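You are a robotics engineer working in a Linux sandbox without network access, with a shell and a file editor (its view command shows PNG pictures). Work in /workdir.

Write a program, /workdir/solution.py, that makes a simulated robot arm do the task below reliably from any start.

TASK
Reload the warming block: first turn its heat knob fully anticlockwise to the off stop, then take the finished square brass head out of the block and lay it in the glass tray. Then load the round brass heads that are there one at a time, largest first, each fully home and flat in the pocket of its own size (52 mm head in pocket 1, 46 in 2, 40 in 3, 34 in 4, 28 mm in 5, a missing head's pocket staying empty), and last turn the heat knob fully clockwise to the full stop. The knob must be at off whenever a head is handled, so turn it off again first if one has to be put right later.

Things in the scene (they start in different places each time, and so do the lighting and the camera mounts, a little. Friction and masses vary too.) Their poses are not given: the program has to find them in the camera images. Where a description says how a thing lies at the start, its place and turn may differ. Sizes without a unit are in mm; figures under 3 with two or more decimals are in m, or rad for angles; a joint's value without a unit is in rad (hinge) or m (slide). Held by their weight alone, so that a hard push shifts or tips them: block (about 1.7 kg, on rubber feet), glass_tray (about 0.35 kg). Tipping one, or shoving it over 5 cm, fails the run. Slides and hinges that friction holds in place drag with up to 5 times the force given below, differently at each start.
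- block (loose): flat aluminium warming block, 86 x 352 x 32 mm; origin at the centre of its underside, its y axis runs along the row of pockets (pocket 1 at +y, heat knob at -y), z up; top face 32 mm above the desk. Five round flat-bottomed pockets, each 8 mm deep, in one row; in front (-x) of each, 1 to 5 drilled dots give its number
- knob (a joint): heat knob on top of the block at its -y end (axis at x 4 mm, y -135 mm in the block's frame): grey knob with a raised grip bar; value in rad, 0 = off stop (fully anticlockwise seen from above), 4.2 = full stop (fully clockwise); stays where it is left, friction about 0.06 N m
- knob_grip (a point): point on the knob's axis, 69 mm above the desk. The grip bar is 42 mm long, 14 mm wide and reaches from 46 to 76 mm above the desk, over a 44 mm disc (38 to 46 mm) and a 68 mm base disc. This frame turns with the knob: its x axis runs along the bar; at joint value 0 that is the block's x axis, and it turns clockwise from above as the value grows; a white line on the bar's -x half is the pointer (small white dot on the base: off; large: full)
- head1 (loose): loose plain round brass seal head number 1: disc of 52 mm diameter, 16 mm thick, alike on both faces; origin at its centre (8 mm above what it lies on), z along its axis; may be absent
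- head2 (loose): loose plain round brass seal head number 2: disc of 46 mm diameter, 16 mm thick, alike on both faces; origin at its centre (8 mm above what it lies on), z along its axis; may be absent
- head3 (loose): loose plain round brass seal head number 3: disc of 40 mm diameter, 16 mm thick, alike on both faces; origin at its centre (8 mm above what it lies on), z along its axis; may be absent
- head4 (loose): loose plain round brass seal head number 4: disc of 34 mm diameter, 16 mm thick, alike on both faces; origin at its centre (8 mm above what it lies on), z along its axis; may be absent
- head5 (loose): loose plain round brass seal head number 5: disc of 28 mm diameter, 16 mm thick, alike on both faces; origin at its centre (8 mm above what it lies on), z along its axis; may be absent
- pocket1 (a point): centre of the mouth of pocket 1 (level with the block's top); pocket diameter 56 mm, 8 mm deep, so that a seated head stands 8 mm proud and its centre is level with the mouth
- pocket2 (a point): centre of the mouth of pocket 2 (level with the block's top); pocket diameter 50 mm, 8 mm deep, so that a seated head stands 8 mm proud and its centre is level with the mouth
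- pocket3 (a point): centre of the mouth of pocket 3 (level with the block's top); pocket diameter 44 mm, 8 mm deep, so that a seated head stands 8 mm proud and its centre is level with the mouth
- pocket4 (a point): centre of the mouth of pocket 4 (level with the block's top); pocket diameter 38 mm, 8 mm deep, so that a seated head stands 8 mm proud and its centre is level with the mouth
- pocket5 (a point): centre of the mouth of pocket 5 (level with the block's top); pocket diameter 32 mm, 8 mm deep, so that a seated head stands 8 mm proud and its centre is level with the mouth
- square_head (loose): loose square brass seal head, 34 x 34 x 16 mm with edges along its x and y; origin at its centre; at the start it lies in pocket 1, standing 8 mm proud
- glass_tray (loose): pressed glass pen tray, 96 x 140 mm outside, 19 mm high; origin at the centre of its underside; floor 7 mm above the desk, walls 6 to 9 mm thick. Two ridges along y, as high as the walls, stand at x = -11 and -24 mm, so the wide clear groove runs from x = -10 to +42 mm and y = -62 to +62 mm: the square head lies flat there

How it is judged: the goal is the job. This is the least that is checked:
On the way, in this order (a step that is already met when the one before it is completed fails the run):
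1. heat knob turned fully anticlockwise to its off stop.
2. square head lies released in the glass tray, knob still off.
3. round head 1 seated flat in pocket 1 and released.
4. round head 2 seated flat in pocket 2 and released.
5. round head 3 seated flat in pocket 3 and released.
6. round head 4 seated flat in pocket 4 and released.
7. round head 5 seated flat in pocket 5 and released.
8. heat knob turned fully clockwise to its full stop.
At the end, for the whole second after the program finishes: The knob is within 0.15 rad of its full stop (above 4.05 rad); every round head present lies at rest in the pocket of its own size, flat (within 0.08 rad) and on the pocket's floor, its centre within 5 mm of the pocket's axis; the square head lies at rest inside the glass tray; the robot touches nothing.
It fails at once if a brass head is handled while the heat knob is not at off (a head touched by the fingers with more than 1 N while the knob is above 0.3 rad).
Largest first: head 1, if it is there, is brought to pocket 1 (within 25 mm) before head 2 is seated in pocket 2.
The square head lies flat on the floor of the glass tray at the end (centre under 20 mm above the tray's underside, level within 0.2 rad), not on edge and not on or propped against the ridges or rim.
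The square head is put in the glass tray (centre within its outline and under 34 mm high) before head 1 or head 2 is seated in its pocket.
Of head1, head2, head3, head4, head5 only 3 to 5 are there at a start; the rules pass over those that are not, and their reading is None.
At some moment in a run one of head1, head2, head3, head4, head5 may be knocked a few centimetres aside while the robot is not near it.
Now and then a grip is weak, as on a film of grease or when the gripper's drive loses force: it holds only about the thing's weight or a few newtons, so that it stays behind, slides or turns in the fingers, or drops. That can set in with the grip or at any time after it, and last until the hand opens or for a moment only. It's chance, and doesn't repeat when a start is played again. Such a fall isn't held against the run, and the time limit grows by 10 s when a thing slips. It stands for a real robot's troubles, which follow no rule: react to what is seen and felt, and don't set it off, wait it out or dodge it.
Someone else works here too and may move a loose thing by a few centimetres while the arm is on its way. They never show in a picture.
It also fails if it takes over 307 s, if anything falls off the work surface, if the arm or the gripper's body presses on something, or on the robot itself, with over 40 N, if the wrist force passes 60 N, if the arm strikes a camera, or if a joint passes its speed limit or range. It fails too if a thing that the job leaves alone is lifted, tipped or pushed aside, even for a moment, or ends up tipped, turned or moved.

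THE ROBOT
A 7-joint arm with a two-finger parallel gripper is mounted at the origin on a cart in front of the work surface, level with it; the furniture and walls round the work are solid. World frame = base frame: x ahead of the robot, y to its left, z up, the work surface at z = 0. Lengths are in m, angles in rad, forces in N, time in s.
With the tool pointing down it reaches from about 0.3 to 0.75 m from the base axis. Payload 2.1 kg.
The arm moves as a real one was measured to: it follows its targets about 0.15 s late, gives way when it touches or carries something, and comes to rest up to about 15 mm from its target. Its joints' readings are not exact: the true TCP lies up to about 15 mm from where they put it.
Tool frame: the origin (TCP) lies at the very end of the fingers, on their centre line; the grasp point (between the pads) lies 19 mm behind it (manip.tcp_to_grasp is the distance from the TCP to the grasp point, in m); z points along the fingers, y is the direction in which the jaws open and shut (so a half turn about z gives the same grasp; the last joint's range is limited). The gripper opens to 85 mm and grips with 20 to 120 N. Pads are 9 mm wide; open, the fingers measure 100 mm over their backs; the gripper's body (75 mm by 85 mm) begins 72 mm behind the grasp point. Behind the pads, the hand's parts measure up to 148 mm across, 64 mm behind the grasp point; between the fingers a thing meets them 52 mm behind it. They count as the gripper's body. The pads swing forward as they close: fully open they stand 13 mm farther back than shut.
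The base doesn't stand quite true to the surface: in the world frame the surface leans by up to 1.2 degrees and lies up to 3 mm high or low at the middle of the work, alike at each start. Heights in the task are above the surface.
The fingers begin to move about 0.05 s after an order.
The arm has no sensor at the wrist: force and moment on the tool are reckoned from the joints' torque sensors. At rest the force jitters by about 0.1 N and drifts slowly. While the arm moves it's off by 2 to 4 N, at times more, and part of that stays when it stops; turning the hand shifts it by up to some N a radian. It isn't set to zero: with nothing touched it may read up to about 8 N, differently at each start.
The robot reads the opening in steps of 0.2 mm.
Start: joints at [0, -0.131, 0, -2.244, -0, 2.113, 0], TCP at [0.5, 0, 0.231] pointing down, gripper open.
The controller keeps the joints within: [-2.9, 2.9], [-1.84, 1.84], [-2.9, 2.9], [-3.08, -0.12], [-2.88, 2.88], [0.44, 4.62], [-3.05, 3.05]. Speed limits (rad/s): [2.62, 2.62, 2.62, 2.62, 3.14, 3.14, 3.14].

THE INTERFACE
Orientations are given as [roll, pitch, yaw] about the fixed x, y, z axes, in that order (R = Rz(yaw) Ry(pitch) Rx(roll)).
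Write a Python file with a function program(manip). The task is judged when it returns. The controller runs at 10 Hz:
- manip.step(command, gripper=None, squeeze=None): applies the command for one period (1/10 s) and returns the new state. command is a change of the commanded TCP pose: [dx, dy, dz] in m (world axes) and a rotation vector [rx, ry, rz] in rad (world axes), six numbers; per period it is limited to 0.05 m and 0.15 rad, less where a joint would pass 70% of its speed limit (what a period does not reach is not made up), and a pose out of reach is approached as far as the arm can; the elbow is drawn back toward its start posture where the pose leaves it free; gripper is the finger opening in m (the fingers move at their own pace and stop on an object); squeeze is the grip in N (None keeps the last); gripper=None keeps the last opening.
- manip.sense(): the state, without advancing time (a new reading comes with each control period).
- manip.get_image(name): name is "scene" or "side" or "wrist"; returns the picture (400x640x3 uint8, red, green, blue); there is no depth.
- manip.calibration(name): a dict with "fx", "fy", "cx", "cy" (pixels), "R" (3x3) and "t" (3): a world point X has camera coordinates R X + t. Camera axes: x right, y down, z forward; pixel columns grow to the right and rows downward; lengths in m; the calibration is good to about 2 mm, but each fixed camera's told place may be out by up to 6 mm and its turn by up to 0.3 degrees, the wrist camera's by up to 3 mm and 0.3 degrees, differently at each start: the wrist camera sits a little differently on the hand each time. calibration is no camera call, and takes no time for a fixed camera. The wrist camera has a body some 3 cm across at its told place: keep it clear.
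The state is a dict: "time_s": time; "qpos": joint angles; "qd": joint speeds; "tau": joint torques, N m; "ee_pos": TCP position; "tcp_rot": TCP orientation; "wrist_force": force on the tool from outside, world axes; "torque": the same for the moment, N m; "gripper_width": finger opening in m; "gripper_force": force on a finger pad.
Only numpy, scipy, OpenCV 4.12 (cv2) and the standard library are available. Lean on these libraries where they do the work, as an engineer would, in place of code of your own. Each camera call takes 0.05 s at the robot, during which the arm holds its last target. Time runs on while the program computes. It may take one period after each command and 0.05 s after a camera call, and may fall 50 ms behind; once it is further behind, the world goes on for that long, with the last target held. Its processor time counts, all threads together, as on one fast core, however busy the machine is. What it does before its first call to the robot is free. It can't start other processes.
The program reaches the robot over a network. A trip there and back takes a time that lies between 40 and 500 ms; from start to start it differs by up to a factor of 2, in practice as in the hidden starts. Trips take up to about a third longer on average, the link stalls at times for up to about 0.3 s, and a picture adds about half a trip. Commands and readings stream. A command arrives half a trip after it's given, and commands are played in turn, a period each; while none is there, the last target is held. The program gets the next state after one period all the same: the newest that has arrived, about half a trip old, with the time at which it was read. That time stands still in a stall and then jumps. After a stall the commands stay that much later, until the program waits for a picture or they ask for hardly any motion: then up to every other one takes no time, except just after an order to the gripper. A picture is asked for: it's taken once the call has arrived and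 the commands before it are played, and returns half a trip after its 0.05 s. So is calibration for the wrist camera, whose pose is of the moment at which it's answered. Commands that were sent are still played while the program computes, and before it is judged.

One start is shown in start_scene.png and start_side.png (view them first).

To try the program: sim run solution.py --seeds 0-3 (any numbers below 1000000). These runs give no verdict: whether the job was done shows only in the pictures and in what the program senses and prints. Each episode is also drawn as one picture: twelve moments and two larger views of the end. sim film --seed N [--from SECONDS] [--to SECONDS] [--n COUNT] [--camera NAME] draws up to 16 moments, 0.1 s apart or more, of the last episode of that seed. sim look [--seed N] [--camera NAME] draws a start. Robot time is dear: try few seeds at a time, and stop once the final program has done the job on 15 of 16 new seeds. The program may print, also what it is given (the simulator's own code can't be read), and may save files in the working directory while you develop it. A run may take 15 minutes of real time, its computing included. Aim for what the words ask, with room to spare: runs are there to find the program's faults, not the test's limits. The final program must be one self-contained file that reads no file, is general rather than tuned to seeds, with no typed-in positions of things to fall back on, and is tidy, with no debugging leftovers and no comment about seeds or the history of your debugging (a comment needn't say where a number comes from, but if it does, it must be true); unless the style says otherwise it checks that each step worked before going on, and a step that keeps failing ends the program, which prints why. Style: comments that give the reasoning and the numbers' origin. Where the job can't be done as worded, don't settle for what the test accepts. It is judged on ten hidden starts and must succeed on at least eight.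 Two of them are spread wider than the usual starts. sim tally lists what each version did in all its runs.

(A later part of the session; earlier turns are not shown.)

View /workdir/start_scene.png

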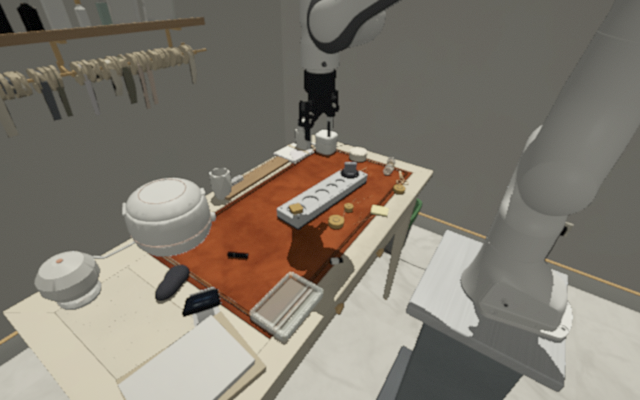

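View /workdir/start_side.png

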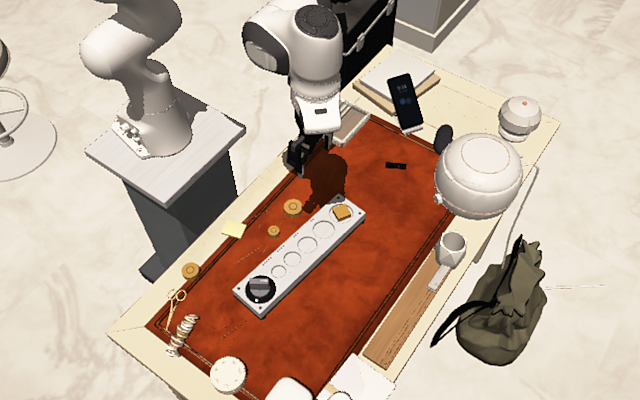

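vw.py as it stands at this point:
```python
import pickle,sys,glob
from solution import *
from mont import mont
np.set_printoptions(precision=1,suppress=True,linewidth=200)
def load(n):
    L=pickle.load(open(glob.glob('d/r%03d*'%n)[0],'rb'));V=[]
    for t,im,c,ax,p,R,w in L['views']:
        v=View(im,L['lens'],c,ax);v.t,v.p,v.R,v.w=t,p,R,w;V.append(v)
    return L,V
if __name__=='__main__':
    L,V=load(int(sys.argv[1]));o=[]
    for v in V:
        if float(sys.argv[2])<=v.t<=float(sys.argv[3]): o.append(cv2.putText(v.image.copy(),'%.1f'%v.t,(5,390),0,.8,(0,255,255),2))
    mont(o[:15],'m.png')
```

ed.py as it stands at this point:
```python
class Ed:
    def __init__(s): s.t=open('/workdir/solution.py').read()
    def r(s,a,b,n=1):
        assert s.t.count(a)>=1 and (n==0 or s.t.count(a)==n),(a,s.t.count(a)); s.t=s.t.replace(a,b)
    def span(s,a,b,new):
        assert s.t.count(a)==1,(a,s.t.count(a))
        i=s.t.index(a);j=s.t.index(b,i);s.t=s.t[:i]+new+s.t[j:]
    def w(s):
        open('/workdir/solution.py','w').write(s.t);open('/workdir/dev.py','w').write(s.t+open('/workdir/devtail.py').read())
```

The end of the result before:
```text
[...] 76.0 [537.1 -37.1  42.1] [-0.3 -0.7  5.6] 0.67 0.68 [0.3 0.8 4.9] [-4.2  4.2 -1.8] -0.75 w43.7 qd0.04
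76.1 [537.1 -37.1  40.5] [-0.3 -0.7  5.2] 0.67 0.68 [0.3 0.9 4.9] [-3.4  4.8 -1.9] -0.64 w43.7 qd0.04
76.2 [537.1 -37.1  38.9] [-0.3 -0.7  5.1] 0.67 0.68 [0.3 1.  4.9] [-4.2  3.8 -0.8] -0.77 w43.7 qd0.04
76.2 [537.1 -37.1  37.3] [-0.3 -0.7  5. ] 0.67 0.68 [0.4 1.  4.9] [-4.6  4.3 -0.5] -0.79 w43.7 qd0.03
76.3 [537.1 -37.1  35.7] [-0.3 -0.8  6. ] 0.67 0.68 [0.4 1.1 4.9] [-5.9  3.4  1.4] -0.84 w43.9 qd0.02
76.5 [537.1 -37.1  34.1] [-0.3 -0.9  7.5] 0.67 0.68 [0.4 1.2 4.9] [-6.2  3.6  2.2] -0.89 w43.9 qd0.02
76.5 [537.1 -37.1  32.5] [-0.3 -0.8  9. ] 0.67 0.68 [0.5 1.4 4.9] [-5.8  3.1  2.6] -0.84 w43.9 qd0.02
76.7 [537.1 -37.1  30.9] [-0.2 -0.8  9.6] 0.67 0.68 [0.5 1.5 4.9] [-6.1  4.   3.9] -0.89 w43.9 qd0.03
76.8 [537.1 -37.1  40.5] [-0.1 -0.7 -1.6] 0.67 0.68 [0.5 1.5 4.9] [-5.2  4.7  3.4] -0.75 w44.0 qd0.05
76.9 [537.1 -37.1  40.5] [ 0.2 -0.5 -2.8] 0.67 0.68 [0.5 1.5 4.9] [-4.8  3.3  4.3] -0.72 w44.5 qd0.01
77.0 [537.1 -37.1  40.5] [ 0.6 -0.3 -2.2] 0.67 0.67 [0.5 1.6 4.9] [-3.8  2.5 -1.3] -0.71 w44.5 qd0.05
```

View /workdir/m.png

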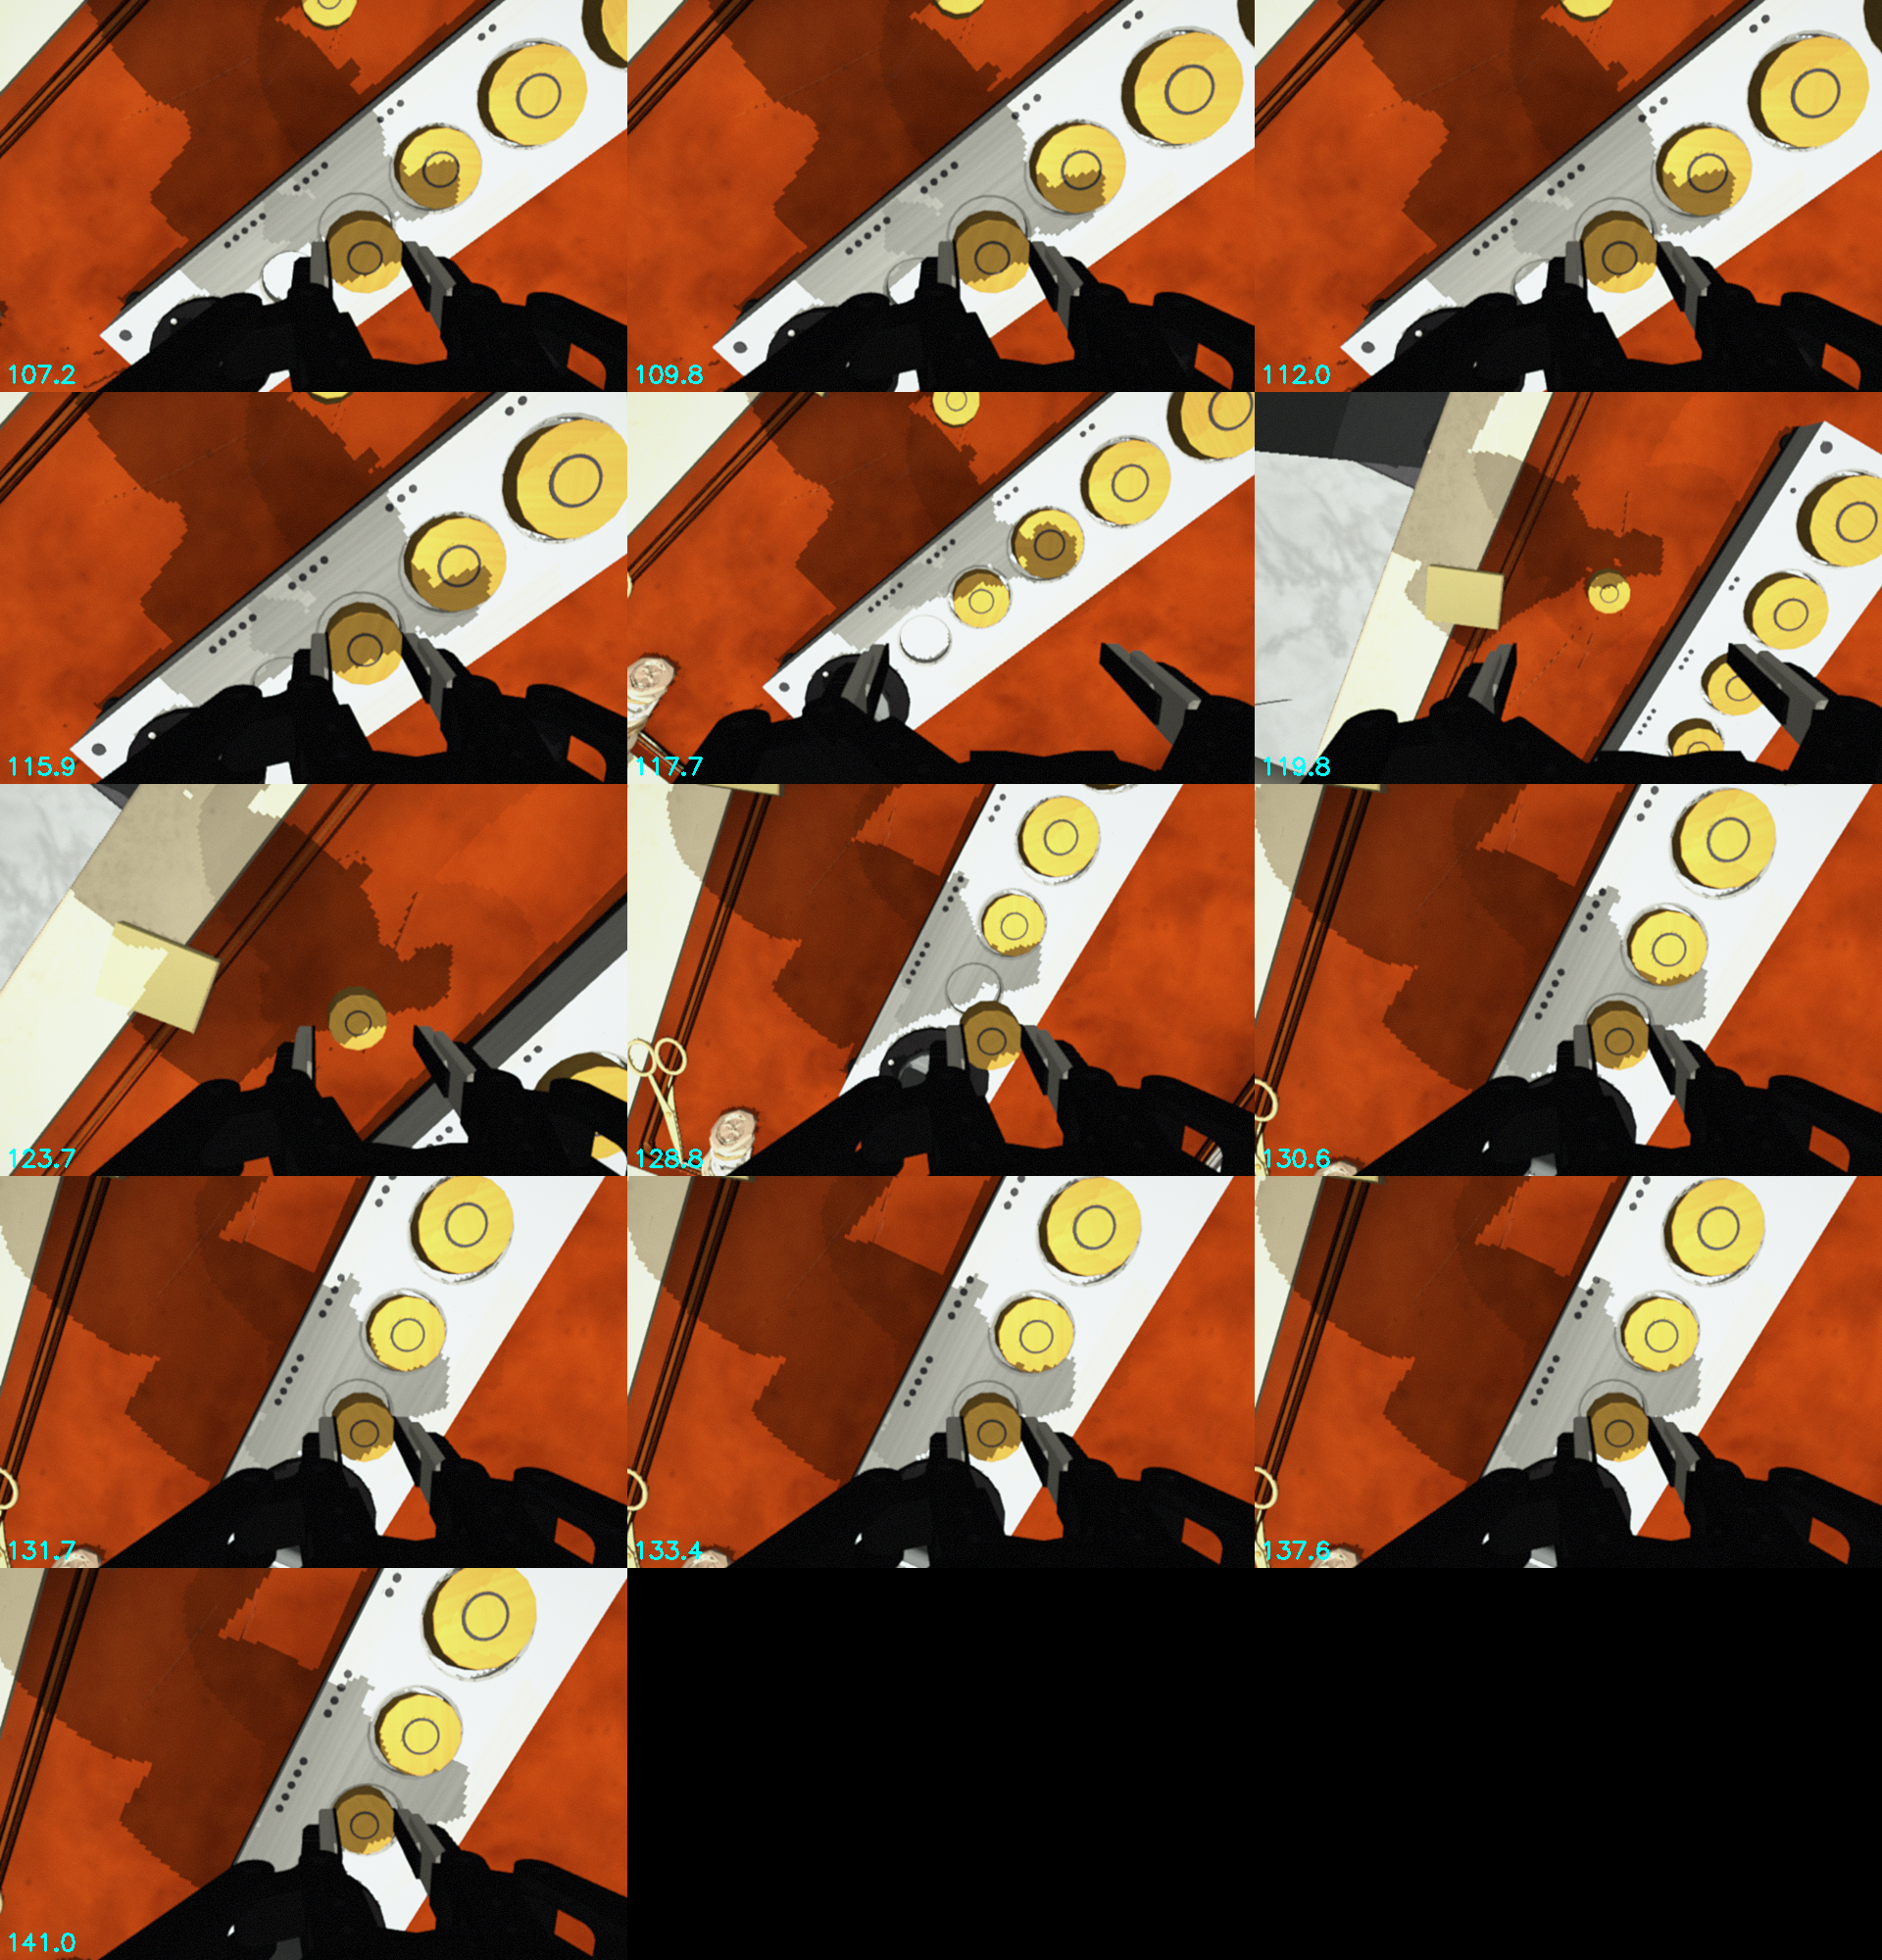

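```bash
cd /workdir; cat > t22.py <<'E'
from vw import *
o=[]
for r in (1,2,3):
  L,V=load(r);B=None
  for v in V[5:]:
    B=find_block(v,B.top[2] if B else .044,B) or B
    if v.w<.04 or v.t>60 and r<3: continue
    h=find_heads(v,lambda p:B.top[2]+.008 if over_block(B,p) else .035,True).get(0)
    if h and v.p[2]<.14 and len(o)<18:
        im=v.sample(grid(h.top,.028,.028,.0002,h.yaw)).astype('u1');k=int(round(.01665/.0002));cv2.rectangle(im,(140-k,140-k),(140+k,140+k),(0,0,255),1)
        o.append(cv2.putText(im,'%d %.0f: %.1f'%(r,v.t,(B.to_local(h.top)[2]-.008 if over_block(B,h.top) else h.top[2])*1e3),(5,20),0,.7,(0,255,255),2))
mont(o,'m.png',6)
E
python3 t22.py
```

View /workdir/m.png

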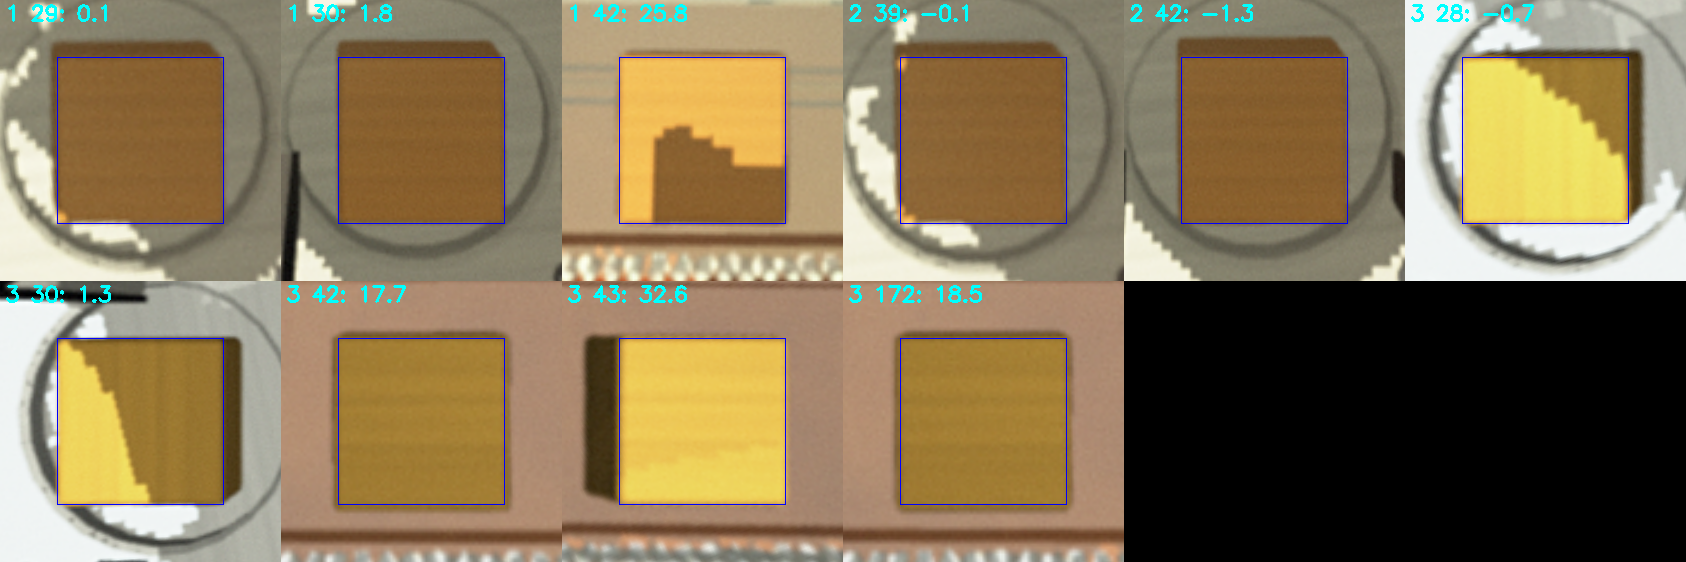

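```bash
cd /workdir; python3 - <<'E'
from ed import Ed
e=Ed()
e.r('''    if abs(p[2] - expected_height(p[:3])) > 0.09 * (view.centre[2] - p[2]):
        return None
    return Pose(p[:3], p[3])''','''    z = expected_height(p[:3])
    if abs(p[2] - z) > 0.11 * (view.centre[2] - z):
        return None
    # Its bevel makes the face look up to 5 % small, so size is a poor guide to its height.
    return Pose(view.at_height(view.pixels(p[:3]), np.clip(p[2], z - 0.004, z + 0.004)), p[3])''')
e.r('''        if over_block(self.block, head.top):
            tips = max(tips, self.block.top[2] + 0.0015)
''','''        if over_block(self.block, head.top) and head.top[2] < self.block.top[2] + 0.0135:
            tips = self.block.top[2] + 0.0015  # sunk in a pocket: take all that stands proud
        elif number == SQUARE:
            tips -= 0.003                      # its height is less sure, and the tray has room
''')
e.r("        self.sliding = np.zeros(7) ","        self.exact_height = True               # whether the height is trimmed too\n        self.sliding = np.zeros(7) ")
e.r('''        error = np.clip(due - self.position, -0.004, 0.004) * steady
''','''        error = np.clip(due - self.position, -0.004, 0.004) * steady * [1, 1, self.exact_height]
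''')
e.r("abs(error[2]) < tolerance + 0.0015","(abs(error[2]) < tolerance + 0.0015 or not self.exact_height)")
e.r('''        self.holding = None
        self.order = {"gripper": min''','''        self.holding, self.exact_height = None, True
        self.order = {"gripper": min''')
e.r('''            hover = 0.007 + held.lean''','''            hover = 0.010 + held.lean''')
e.r('''                arm.move(entry + UP * hover, speed=0.08)
                tolerance = 0.0012
''','''                # Only downwards from here: every reversal of the joints throws the hand aside.
                arm.exact_height = False
                arm.move(np.r_[entry[:2], arm.goal[2] - max(gap - hover, 0.0015)], speed=0.06)
                tolerance = 0.0012
''')
e.r('''            if np.hypot(*shift) > 0.008:
''','''            if np.hypot(*shift) > 0.008 or gap < 0.002:
''')
e.r("elif np.hypot(*shift) > 0.002 or gap > hover + 0.005:","elif np.hypot(*shift) > 0.002 or gap > hover + 0.006:")
e.r('''                arm.move(entry + UP * (hover + 0.002), speed=0.08)
''','''                arm.move(entry + UP * 0.028, speed=0.12)
''')
e.r("self.insert(number, entry, hover)","self.insert(number, entry)")
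e.r("def insert(self, number, entry, hover):","def insert(self, number, entry):")
e.r("held, _ = self.look_at_held(number, 0.01)","held, _ = self.look_at_held(number, None)")
e.r('''        """Stand still, take a picture, and update the block's pose; (view, block seen in it)."""
        self.arm.settle(tolerance)
''','''        """Stand still, take a picture, and update the block's pose; (view, block seen in it)."""
        if tolerance:
            self.arm.settle(tolerance)
''')
e.r('''        self.tick(np.r_[self.goal[:2], self.position[2]], self.yaw, yielding=True)
''','''        for _ in range(self.LAG):
            self.tick(np.r_[self.goal[:2], self.position[2]], self.yaw, yielding=True)
''')
e.r('''            z -= np.interp(off_line, [0.0007, 0.0015], [0.0011, 0.0002]) if aiming else step''','''            z -= np.interp(off_line, [0.0008, 0.0018], [0.0012, 0.0002]) if aiming else step''')
e.r("push > 4 and len","push > 5 and len")
e.w()
E
time sim run dev.py --seeds 100-103 > o1.txt; cat o1.txt
```

```text
seed 100: ran (158.65 s, 1.22 s of it while the program computed)
  peaks (forces smoothed over 0.04 s; joint_speed as a share of its limit): {'wrist_N': 9.53, 'joint_speed': 0.52}; upsets: ['head5 knocked at 7.9 s']
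  printed:
    cam True [-2.8 -1.  -0.5]
     13.8 s  found the block, the tray and heads [1, 2, 3, 4, 5]
     16.3 s  the knob is at 2.58 rad
          grip t=23.0 size 14 w 10.2 f 81 [ 0.3 -1.8 -0.8]
     30.0 s  the knob is at -0.01 rad
          grip t=39.0 size 34 w 30.8 f 40 [0.1 0.8 1.7]
          set_down t=48.8 from 36.1 to 13.0 above lowest [3.5 2.4]
          groove [ 21.7 -11.1   1.1] 0.02
     51.7 s  the square head is in its place
          grip t=60.7 size 52 w 48.4 f 42 [0.3 0.3 2. ]
          held t=63.4 1 [ 0.6  0.1 -8.1] [4.1 6. ] to pocket [ -0.6  -1.3 -40.1]
          held t=64.4 1 [ 0.6  0.2 -8. ] [-4.  21.1] to pocket [  0.7   0.3 -26.3]
          set_down t=67.2 from 20.3 to 1.6 above lowest [-0.3 -0.4]
          held t=67.3 1 [ 0.7  0.1 -8.1] [14.5 -5.5] to pocket [ 0.1  0.2 -7.8]
          seated? 1 [-0.4 -0.3 -0.5] [ 3.7 -5.6]
     69.3 s  head 1 is in its place
          grip t=80.7 size 46 w 42.6 f 42 [-0.2  0.   0.9]
          held t=84.5 2 [-0.2  0.1 -7.9] [-7.2 12.6] to pocket [ -2.1  -0.7 -72.2]
          held t=86.2 2 [-0.3  0.1 -8. ] [ 1.2 42.7] to pocket [  1.9  -0.2 -26.3]
          held t=87.1 2 [-0.4  0.2 -8.3] [-8.3 44. ] to pocket [  0.3   0.3 -26. ]
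          set_down t=89.4 from 20.0 to 1.9 above lowest [-0.  -0.4]
          held t=89.6 2 [-0.4  0.1 -8.2] [-7.2 21.3] to pocket [-0.4  0.2 -7.8]
          seated? 2 [ 0.3 -0.3 -0.3] [-14.4   1. ]
     91.6 s  head 2 is in its place
          grip t=100.3 size 40 w 36.6 f 41 [-0.1 -0.4  0.9]
          held t=103.8 3 [ 0.2  0.1 -7.1] [13.8  5.8] to pocket [ -1.4  -0.4 -72.7]
          held t=105.6 3 [ 0.1  0.1 -6.8] [-0.4 31. ] to pocket [  1.2   0.4 -25.9]
          set_down t=108.5 from 19.9 to 1.4 above lowest [-0.2 -0.5]
          held t=108.7 3 [ 0.   0.1 -7.2] [-12.2   5.5] to pocket [ 0.3  0.4 -7.6]
          seated? 3 [-0.4 -0.9 -0.4] [-10.2  -5.2]
    110.7 s  head 3 is in its place
          grip t=116.7 size 34 w 30.4 f 40 [1.3 0.2 2.2]
          held t=120.7 4 [ 0.5  0.2 -5.1] [30.   7.2] to pocket [ -2.6   0.5 -38.9]
          held t=122.6 4 [ 0.9  0.1 -3.9] [32.9 -4.5] to pocket [  0.4  -0.3 -25.8]
          set_down t=125.0 from 19.8 to -0.0 above lowest [0.1 0.1]
          held t=125.2 4 [ 0.6  0.2 -4.9] [ 34.6 -15.9] to pocket [ 0.6 -0.3 -7.5]
          seated? 4 [-0.6  0.5 -1.2] [25.8  3.3]
    127.2 s  head 4 is in its place
    157.2 s  stopped: head 5 is still not in its place after 6 tries
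    level [23.5 30.3 -0. ]
    d/r006.pkl.101
seed 101: ran (191.32 s, 1.25 s of it while the program computed)
  peaks (forces smoothed over 0.04 s; joint_speed as a share of its limit): {'wrist_N': 10.03, 'joint_speed': 0.46}; upsets: ['head2 knocked at 29.5 s']
  printed:
    cam True [-2.2 -0.5  0.1]
     11.1 s  found the block, the tray and heads [1, 2, 3, 4, 5]
     13.2 s  the knob is at 1.32 rad
          grip t=17.6 size 14 w 10.1 f 80 [1.2 1.6 0. ]
     21.4 s  the knob is at 0.61 rad
          grip t=25.4 size 14 w 10.1 f 80 [1.3 0.8 0.7]
     30.0 s  the knob is at 0.00 rad
          grip t=41.1 size 34 w 30.8 f 40 [-0.4  1.7  1.5]
          set_down t=48.8 from 34.4 to 11.8 above lowest [2.2 1.6]
          groove [ 18.9 -13.1  -0. ] -0.02
     51.5 s  the square head is in its place
          grip t=57.7 size 52 w 48.5 f 42 [1.3 0.6 1.8]
          held t=60.3 1 [ 1.1  0.3 -7.3] [-10.1  23.6] to pocket [ -2.6  -4.4 -36.5]
          held t=61.9 1 [ 1.1  0.3 -7.3] [-2.2 33.7] to pocket [  1.   -0.3 -28.3]
          set_down t=64.7 from 22.3 to 2.0 above lowest [-0.1  0.2]
          held t=64.9 1 [ 1.1  0.3 -7.2] [-0.7 19. ] to pocket [ 0.1 -0.6 -8.2]
          seated? 1 [-0.3  0.8 -0.8] [19.9 17.1]
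     67.0 s  head 1 is in its place
          grip t=76.9 size 46 w 42.6 f 42 [-0.5 -0.4  0.9]
          held t=80.2 2 [-0.1  0.2 -9. ] [-27.7  32.1] to pocket [  0.9  -3.3 -74.1]
          held t=81.9 2 [-0.1  0.2 -9.1] [-28.   45.3] to pocket [  0.8   1.3 -26. ]
          held t=83.7 2 [ 0.   0.1 -8.9] [-31.6  38. ] to pocket [ -0.2   0.9 -25.2]
          set_down t=86.1 from 19.2 to 2.2 above lowest [0.3 0.1]
          held t=86.2 2 [-0.   0.2 -8.8] [-37.3  21.7] to pocket [-0.4 -0.5 -8.2]
          seated? 2 [ 0.4  0.5 -1.4] [ 26.5 -20.6]
     88.4 s  head 2 is in its place
          grip t=93.8 size 40 w 36.4 f 41 [1.7 0.5 2.4]
          held t=97.3 3 [-0.1  0.2 -6.6] [45.7 23.8] to pocket [ -0.6  -1.3 -39. ]
          held t=98.4 3 [-0.2  0.2 -6.5] [25.9 35. ] to pocket [ -0.7  -0.4 -27.1]
          set_down t=100.8 from 21.1 to 1.7 above lowest [0.2 0.6]
          held t=101.0 3 [-0.4  0.3 -7.2] [-3.9 22.7] to pocket [-0.  -0.4 -8.3]
          seated? 3 [ 0.1  1.  -1.1] [29.6 -2.8]
    102.8 s  head 3 is in its place
          grip t=110.8 size 34 w 30.5 f 40 [-0.   0.4  1.3]
          held t=113.4 4 [ 0.5  0.2 -6.2] [-21.3  19.2] to pocket [ -1.3  -0.5 -37. ]
          held t=114.4 4 [ 0.4  0.2 -6.4] [-5.5 20. ] to pocket [  0.8  -0.5 -28.8]
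          set_down t=117.2 from 22.8 to 1.7 above lowest [-0.1  0.2]
          held t=117.3 4 [ 0.2  0.3 -6.9] [ 0.6 26. ] to pocket [ 0.5 -0.4 -8.2]
          seated? 4 [-0.6  0.4  0.2] [-62.8  25.2]
    119.2 s  head 4 is in its place
          grip t=127.7 size 28 w 24.2 f 39 [-0.2  0.2  1.4]
          held t=131.0 5 [ 0.9  0.4 -6.6] [ 2.2 36.9] to pocket [ -1.2   0.7 -73.2]
          held t=132.7 5 [ 1.7  0.1 -4.5] [11.2  3.6] to pocket [  0.8   0.6 -24.4]
          set_down t=135.3 from 18.4 to 0.7 above lowest [ 0.2 -0.8]
          held t=135.5 5 [ 2.2  0.  -3.5] [  4.5 -16.6] to pocket [-0.2  1.3 -5.9]
          seated? 5 [-0.4 -1.1 -0.8] [-29.1 -12.9]
    137.8 s  head 5 is in its place
    141.7 s  the knob is at 0.00 rad
          grip t=145.0 size 14 w 9.9 f 80 [ 0.9 -0.2  1.2]
    149.6 s  the knob is at 0.70 rad
          grip t=154.6 size 14 w 10.1 f 80 [1.9 0.8 0.1]
    159.7 s  the knob is at 1.37 rad
          grip t=165.8 size 14 w 10.1 f 80 [ 2.7 -1.2  1.3]
    172.8 s  the knob is at 4.11 rad
          grip t=177.4 size 14 w 10.1 f 80 [2.1 0.8 0.6]
    182.1 s  the knob is at 4.21 rad
          groove [ 18.8 -12.5   0. ] -0.02
    186.7 s  the square head is in its place
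    189.8 s  finished
    level [19.4 35.7 -0. ]
    d/r007.pkl.287
seed 102: ran (98.17 s, 0.9 s of it while the program computed)
  peaks (forces smoothed over 0.04 s; joint_speed as a share of its limit): {'wrist_N': 10.67, 'joint_speed': 0.38}; upsets: ['head2 knocked at 10.5 s', 'glass_tray was moved 26 mm at 39.5 s']
  printed:
    cam True [ 0.5 -1.1 -3.2]
     11.4 s  found the block, the tray and heads [1, 2, 3]
     14.0 s  the knob is at 2.63 rad
          grip t=19.9 size 14 w 10.2 f 81 [ 0.7 -1.3 -1. ]
     26.9 s  the knob is at -0.00 rad
          grip t=37.8 size 34 w 31.2 f 41 [-0.6  0.3  0.7]
          set_down t=46.2 from 34.8 to 8.2 above lowest [2.5 2. ]
          groove [ 16.6 -13.    2.9] 0.02
     49.1 s  the square head is in its place
          grip t=57.0 size 52 w 48.5 f 42 [0.4 0.3 1.6]
          held t=59.5 1 [ 0.3  0.1 -8.1] [-2.3 -7.1] to pocket [ -3.8  -0.7 -36.8]
          held t=62.1 1 [ 0.1  0.2 -8.3] [-16.5  21.3] to pocket [  1.3   0.1 -26.7]
          set_down t=64.9 from 20.7 to 1.9 above lowest [1.  0.3]
          held t=65.1 1 [ 0.1  0.2 -8.5] [-16.8  21.1] to pocket [-1.3 -0.8 -9.2]
          seated? 1 [1.2 0.7 0.1] [-7.8 12. ]
     67.1 s  head 1 is in its place
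          grip t=77.2 size 46 w 42.5 f 41 [-0.3  0.3  1.4]
          held t=80.8 2 [ 1.   0.2 -7.3] [-6.1 32.3] to pocket [ -2.   -1.1 -39.4]
          held t=81.9 2 [ 0.9  0.2 -7.6] [-12.3  44.3] to pocket [ -0.1   0.4 -27.1]
          set_down t=85.0 from 21.1 to 1.6 above lowest [-0.1 -0.3]
          held t=85.2 2 [ 1.   0.2 -7.4] [-4.7  5.7] to pocket [-0.1  0.1 -7.4]
          seated? 2 [-0.3 -0.  -0. ] [-3.4  5.8]
     87.2 s  head 2 is in its place
     89.5 s  head 3 is not where it was: searching
     94.1 s  head 3 is not where it was: searching
     96.7 s  stopped: head 3 cannot be found lying flat
    level [19.3 36.2 -0. ]
    d/r004.pkl.278
seed 103: ran (158.04 s, 1.07 s of it while the program computed)
  peaks (forces smoothed over 0.04 s; joint_speed as a share of its limit): {'wrist_N': 10.43, 'joint_speed': 0.39}; upsets: ['head4 knocked at 32.6 s', 'glass_tray was moved 18 mm at 42.3 s']
  printed:
    cam True [-2.2  0.6 -0.8]
     10.5 s  found the block, the tray and heads [1, 3, 4, 5]
     13.0 s  the knob is at 2.93 rad
          grip t=17.0 size 14 w 9.9 f 80 [ 0.5 -0.5  2.2]
          grip t=25.4 size 14 w 10.2 f 80 [-0.3  2.3 -0.6]
     31.9 s  the knob is at -0.02 rad
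          grip t=40.8 size 34 w 30.8 f 40 [0.2 0.3 1.7]
          set_down t=49.2 from 34.7 to 12.0 above lowest [2.6 1.7]
          groove [ 20.  -13.1   0.6] -0.0
     52.2 s  the square head is in its place
          grip t=59.7 size 52 w 48.7 f 42 [-0.3  0.6  1.3]
          held t=62.2 1 [ 0.6  0.2 -9. ] [ 6. 11.] to pocket [ -4.1  -0.5 -37.2]
          held t=64.8 1 [ 0.6  0.2 -8.9] [14.9 25.7] to pocket [  0.7  -0.1 -27.7]
          set_down t=67.6 from 21.7 to 1.7 above lowest [ 1.3 -0.1]
          held t=67.8 1 [ 0.6  0.2 -8.9] [-5.6 19.1] to pocket [-1.3  0.2 -8. ]
          seated? 1 [ 1.2  0.1 -1.3] [ 20.1 -15.4]
     70.2 s  head 1 is in its place
          grip t=79.7 size 40 w 36.4 f 40 [0.3 0.3 2.3]
          held t=83.2 3 [ 0.7  0.1 -6. ] [ 9.1 13.8] to pocket [ -1.8  -3.6 -37.9]
          held t=84.7 3 [ 0.7  0.1 -5.9] [20.2 18.8] to pocket [  0.1  -1.1 -25.5]
          set_down t=87.8 from 19.5 to 1.0 above lowest [0.3 0.2]
          held t=87.9 3 [ 0.7  0.1 -6.2] [ 5.5 13.6] to pocket [-0.1 -0.4 -6.9]
          seated? 3 [-0.2  0.3 -0.3] [20.1 12.6]
     89.9 s  head 3 is in its place
          grip t=99.8 size 34 w 30.5 f 41 [ 0.  -0.2  1. ]
          held t=102.6 4 [ 1.   0.1 -6.1] [-4.4  5.7] to pocket [  1.1   2.1 -71.6]
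          held t=104.3 4 [ 1.   0.1 -6.1] [-5.3 13.2] to pocket [  1.9   1.4 -25.3]
          held t=105.9 4 [ 0.9  0.1 -6.1] [-14.   12.7] to pocket [  0.7   0.5 -25.3]
          set_down t=108.4 from 19.3 to 1.6 above lowest [ 0.7 -0.4]
          held t=108.5 4 [ 0.7  0.2 -6.8] [-6.1 14.5] to pocket [-0.3  0.1 -8.5]
          seated? 4 [ 0.1 -0.3 -0.1] [-3.3 17.9]
    110.6 s  head 4 is in its place
          grip t=117.1 size 28 w 23.9 f 39 [1.2 0.1 2.6]
          held t=119.7 5 [-0.4  0.4 -4.8] [20.6 23.5] to pocket [ -3.5   0.2 -69.3]
          held t=121.3 5 [ 0.3  0.1 -2.8] [-15.4  16.4] to pocket [  0.9   0.2 -24.6]
          set_down t=123.6 from 18.6 to -0.1 above lowest [ 0.  -0.5]
          held t=123.8 5 [ 0.1  0.3 -3.6] [-12.9  20.1] to pocket [ 0.4  0.1 -7.1]
          seated? 5 [-0.7  0.3 -0.6] [19.3  2.7]
    126.1 s  head 5 is in its place
    129.8 s  the knob is at -0.01 rad
          grip t=133.3 size 14 w 9.9 f 80 [ 0.6 -0.3  0.9]
          grip t=142.2 size 14 w 10.1 f 80 [-1.5 -1.1  0.2]
    149.3 s  the knob is at 4.21 rad
          groove [ 20.  -13.2  -0. ] 0.0
    153.5 s  the square head is in its place
    156.6 s  finished
    level [23.  34.8 -0. ]
    d/r005.pkl.676
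seed 100 drawn, picture: /workdir/pics/film_13_100.png
seed 101 drawn, picture: /workdir/pics/film_13_101.png
seed 102 drawn, picture: /workdir/pics/film_13_102.png
seed 103 drawn, picture: /workdir/pics/film_13_103.png
4 run

real	4m24.331s
user	0m0.034s
sys	0m0.007s
```

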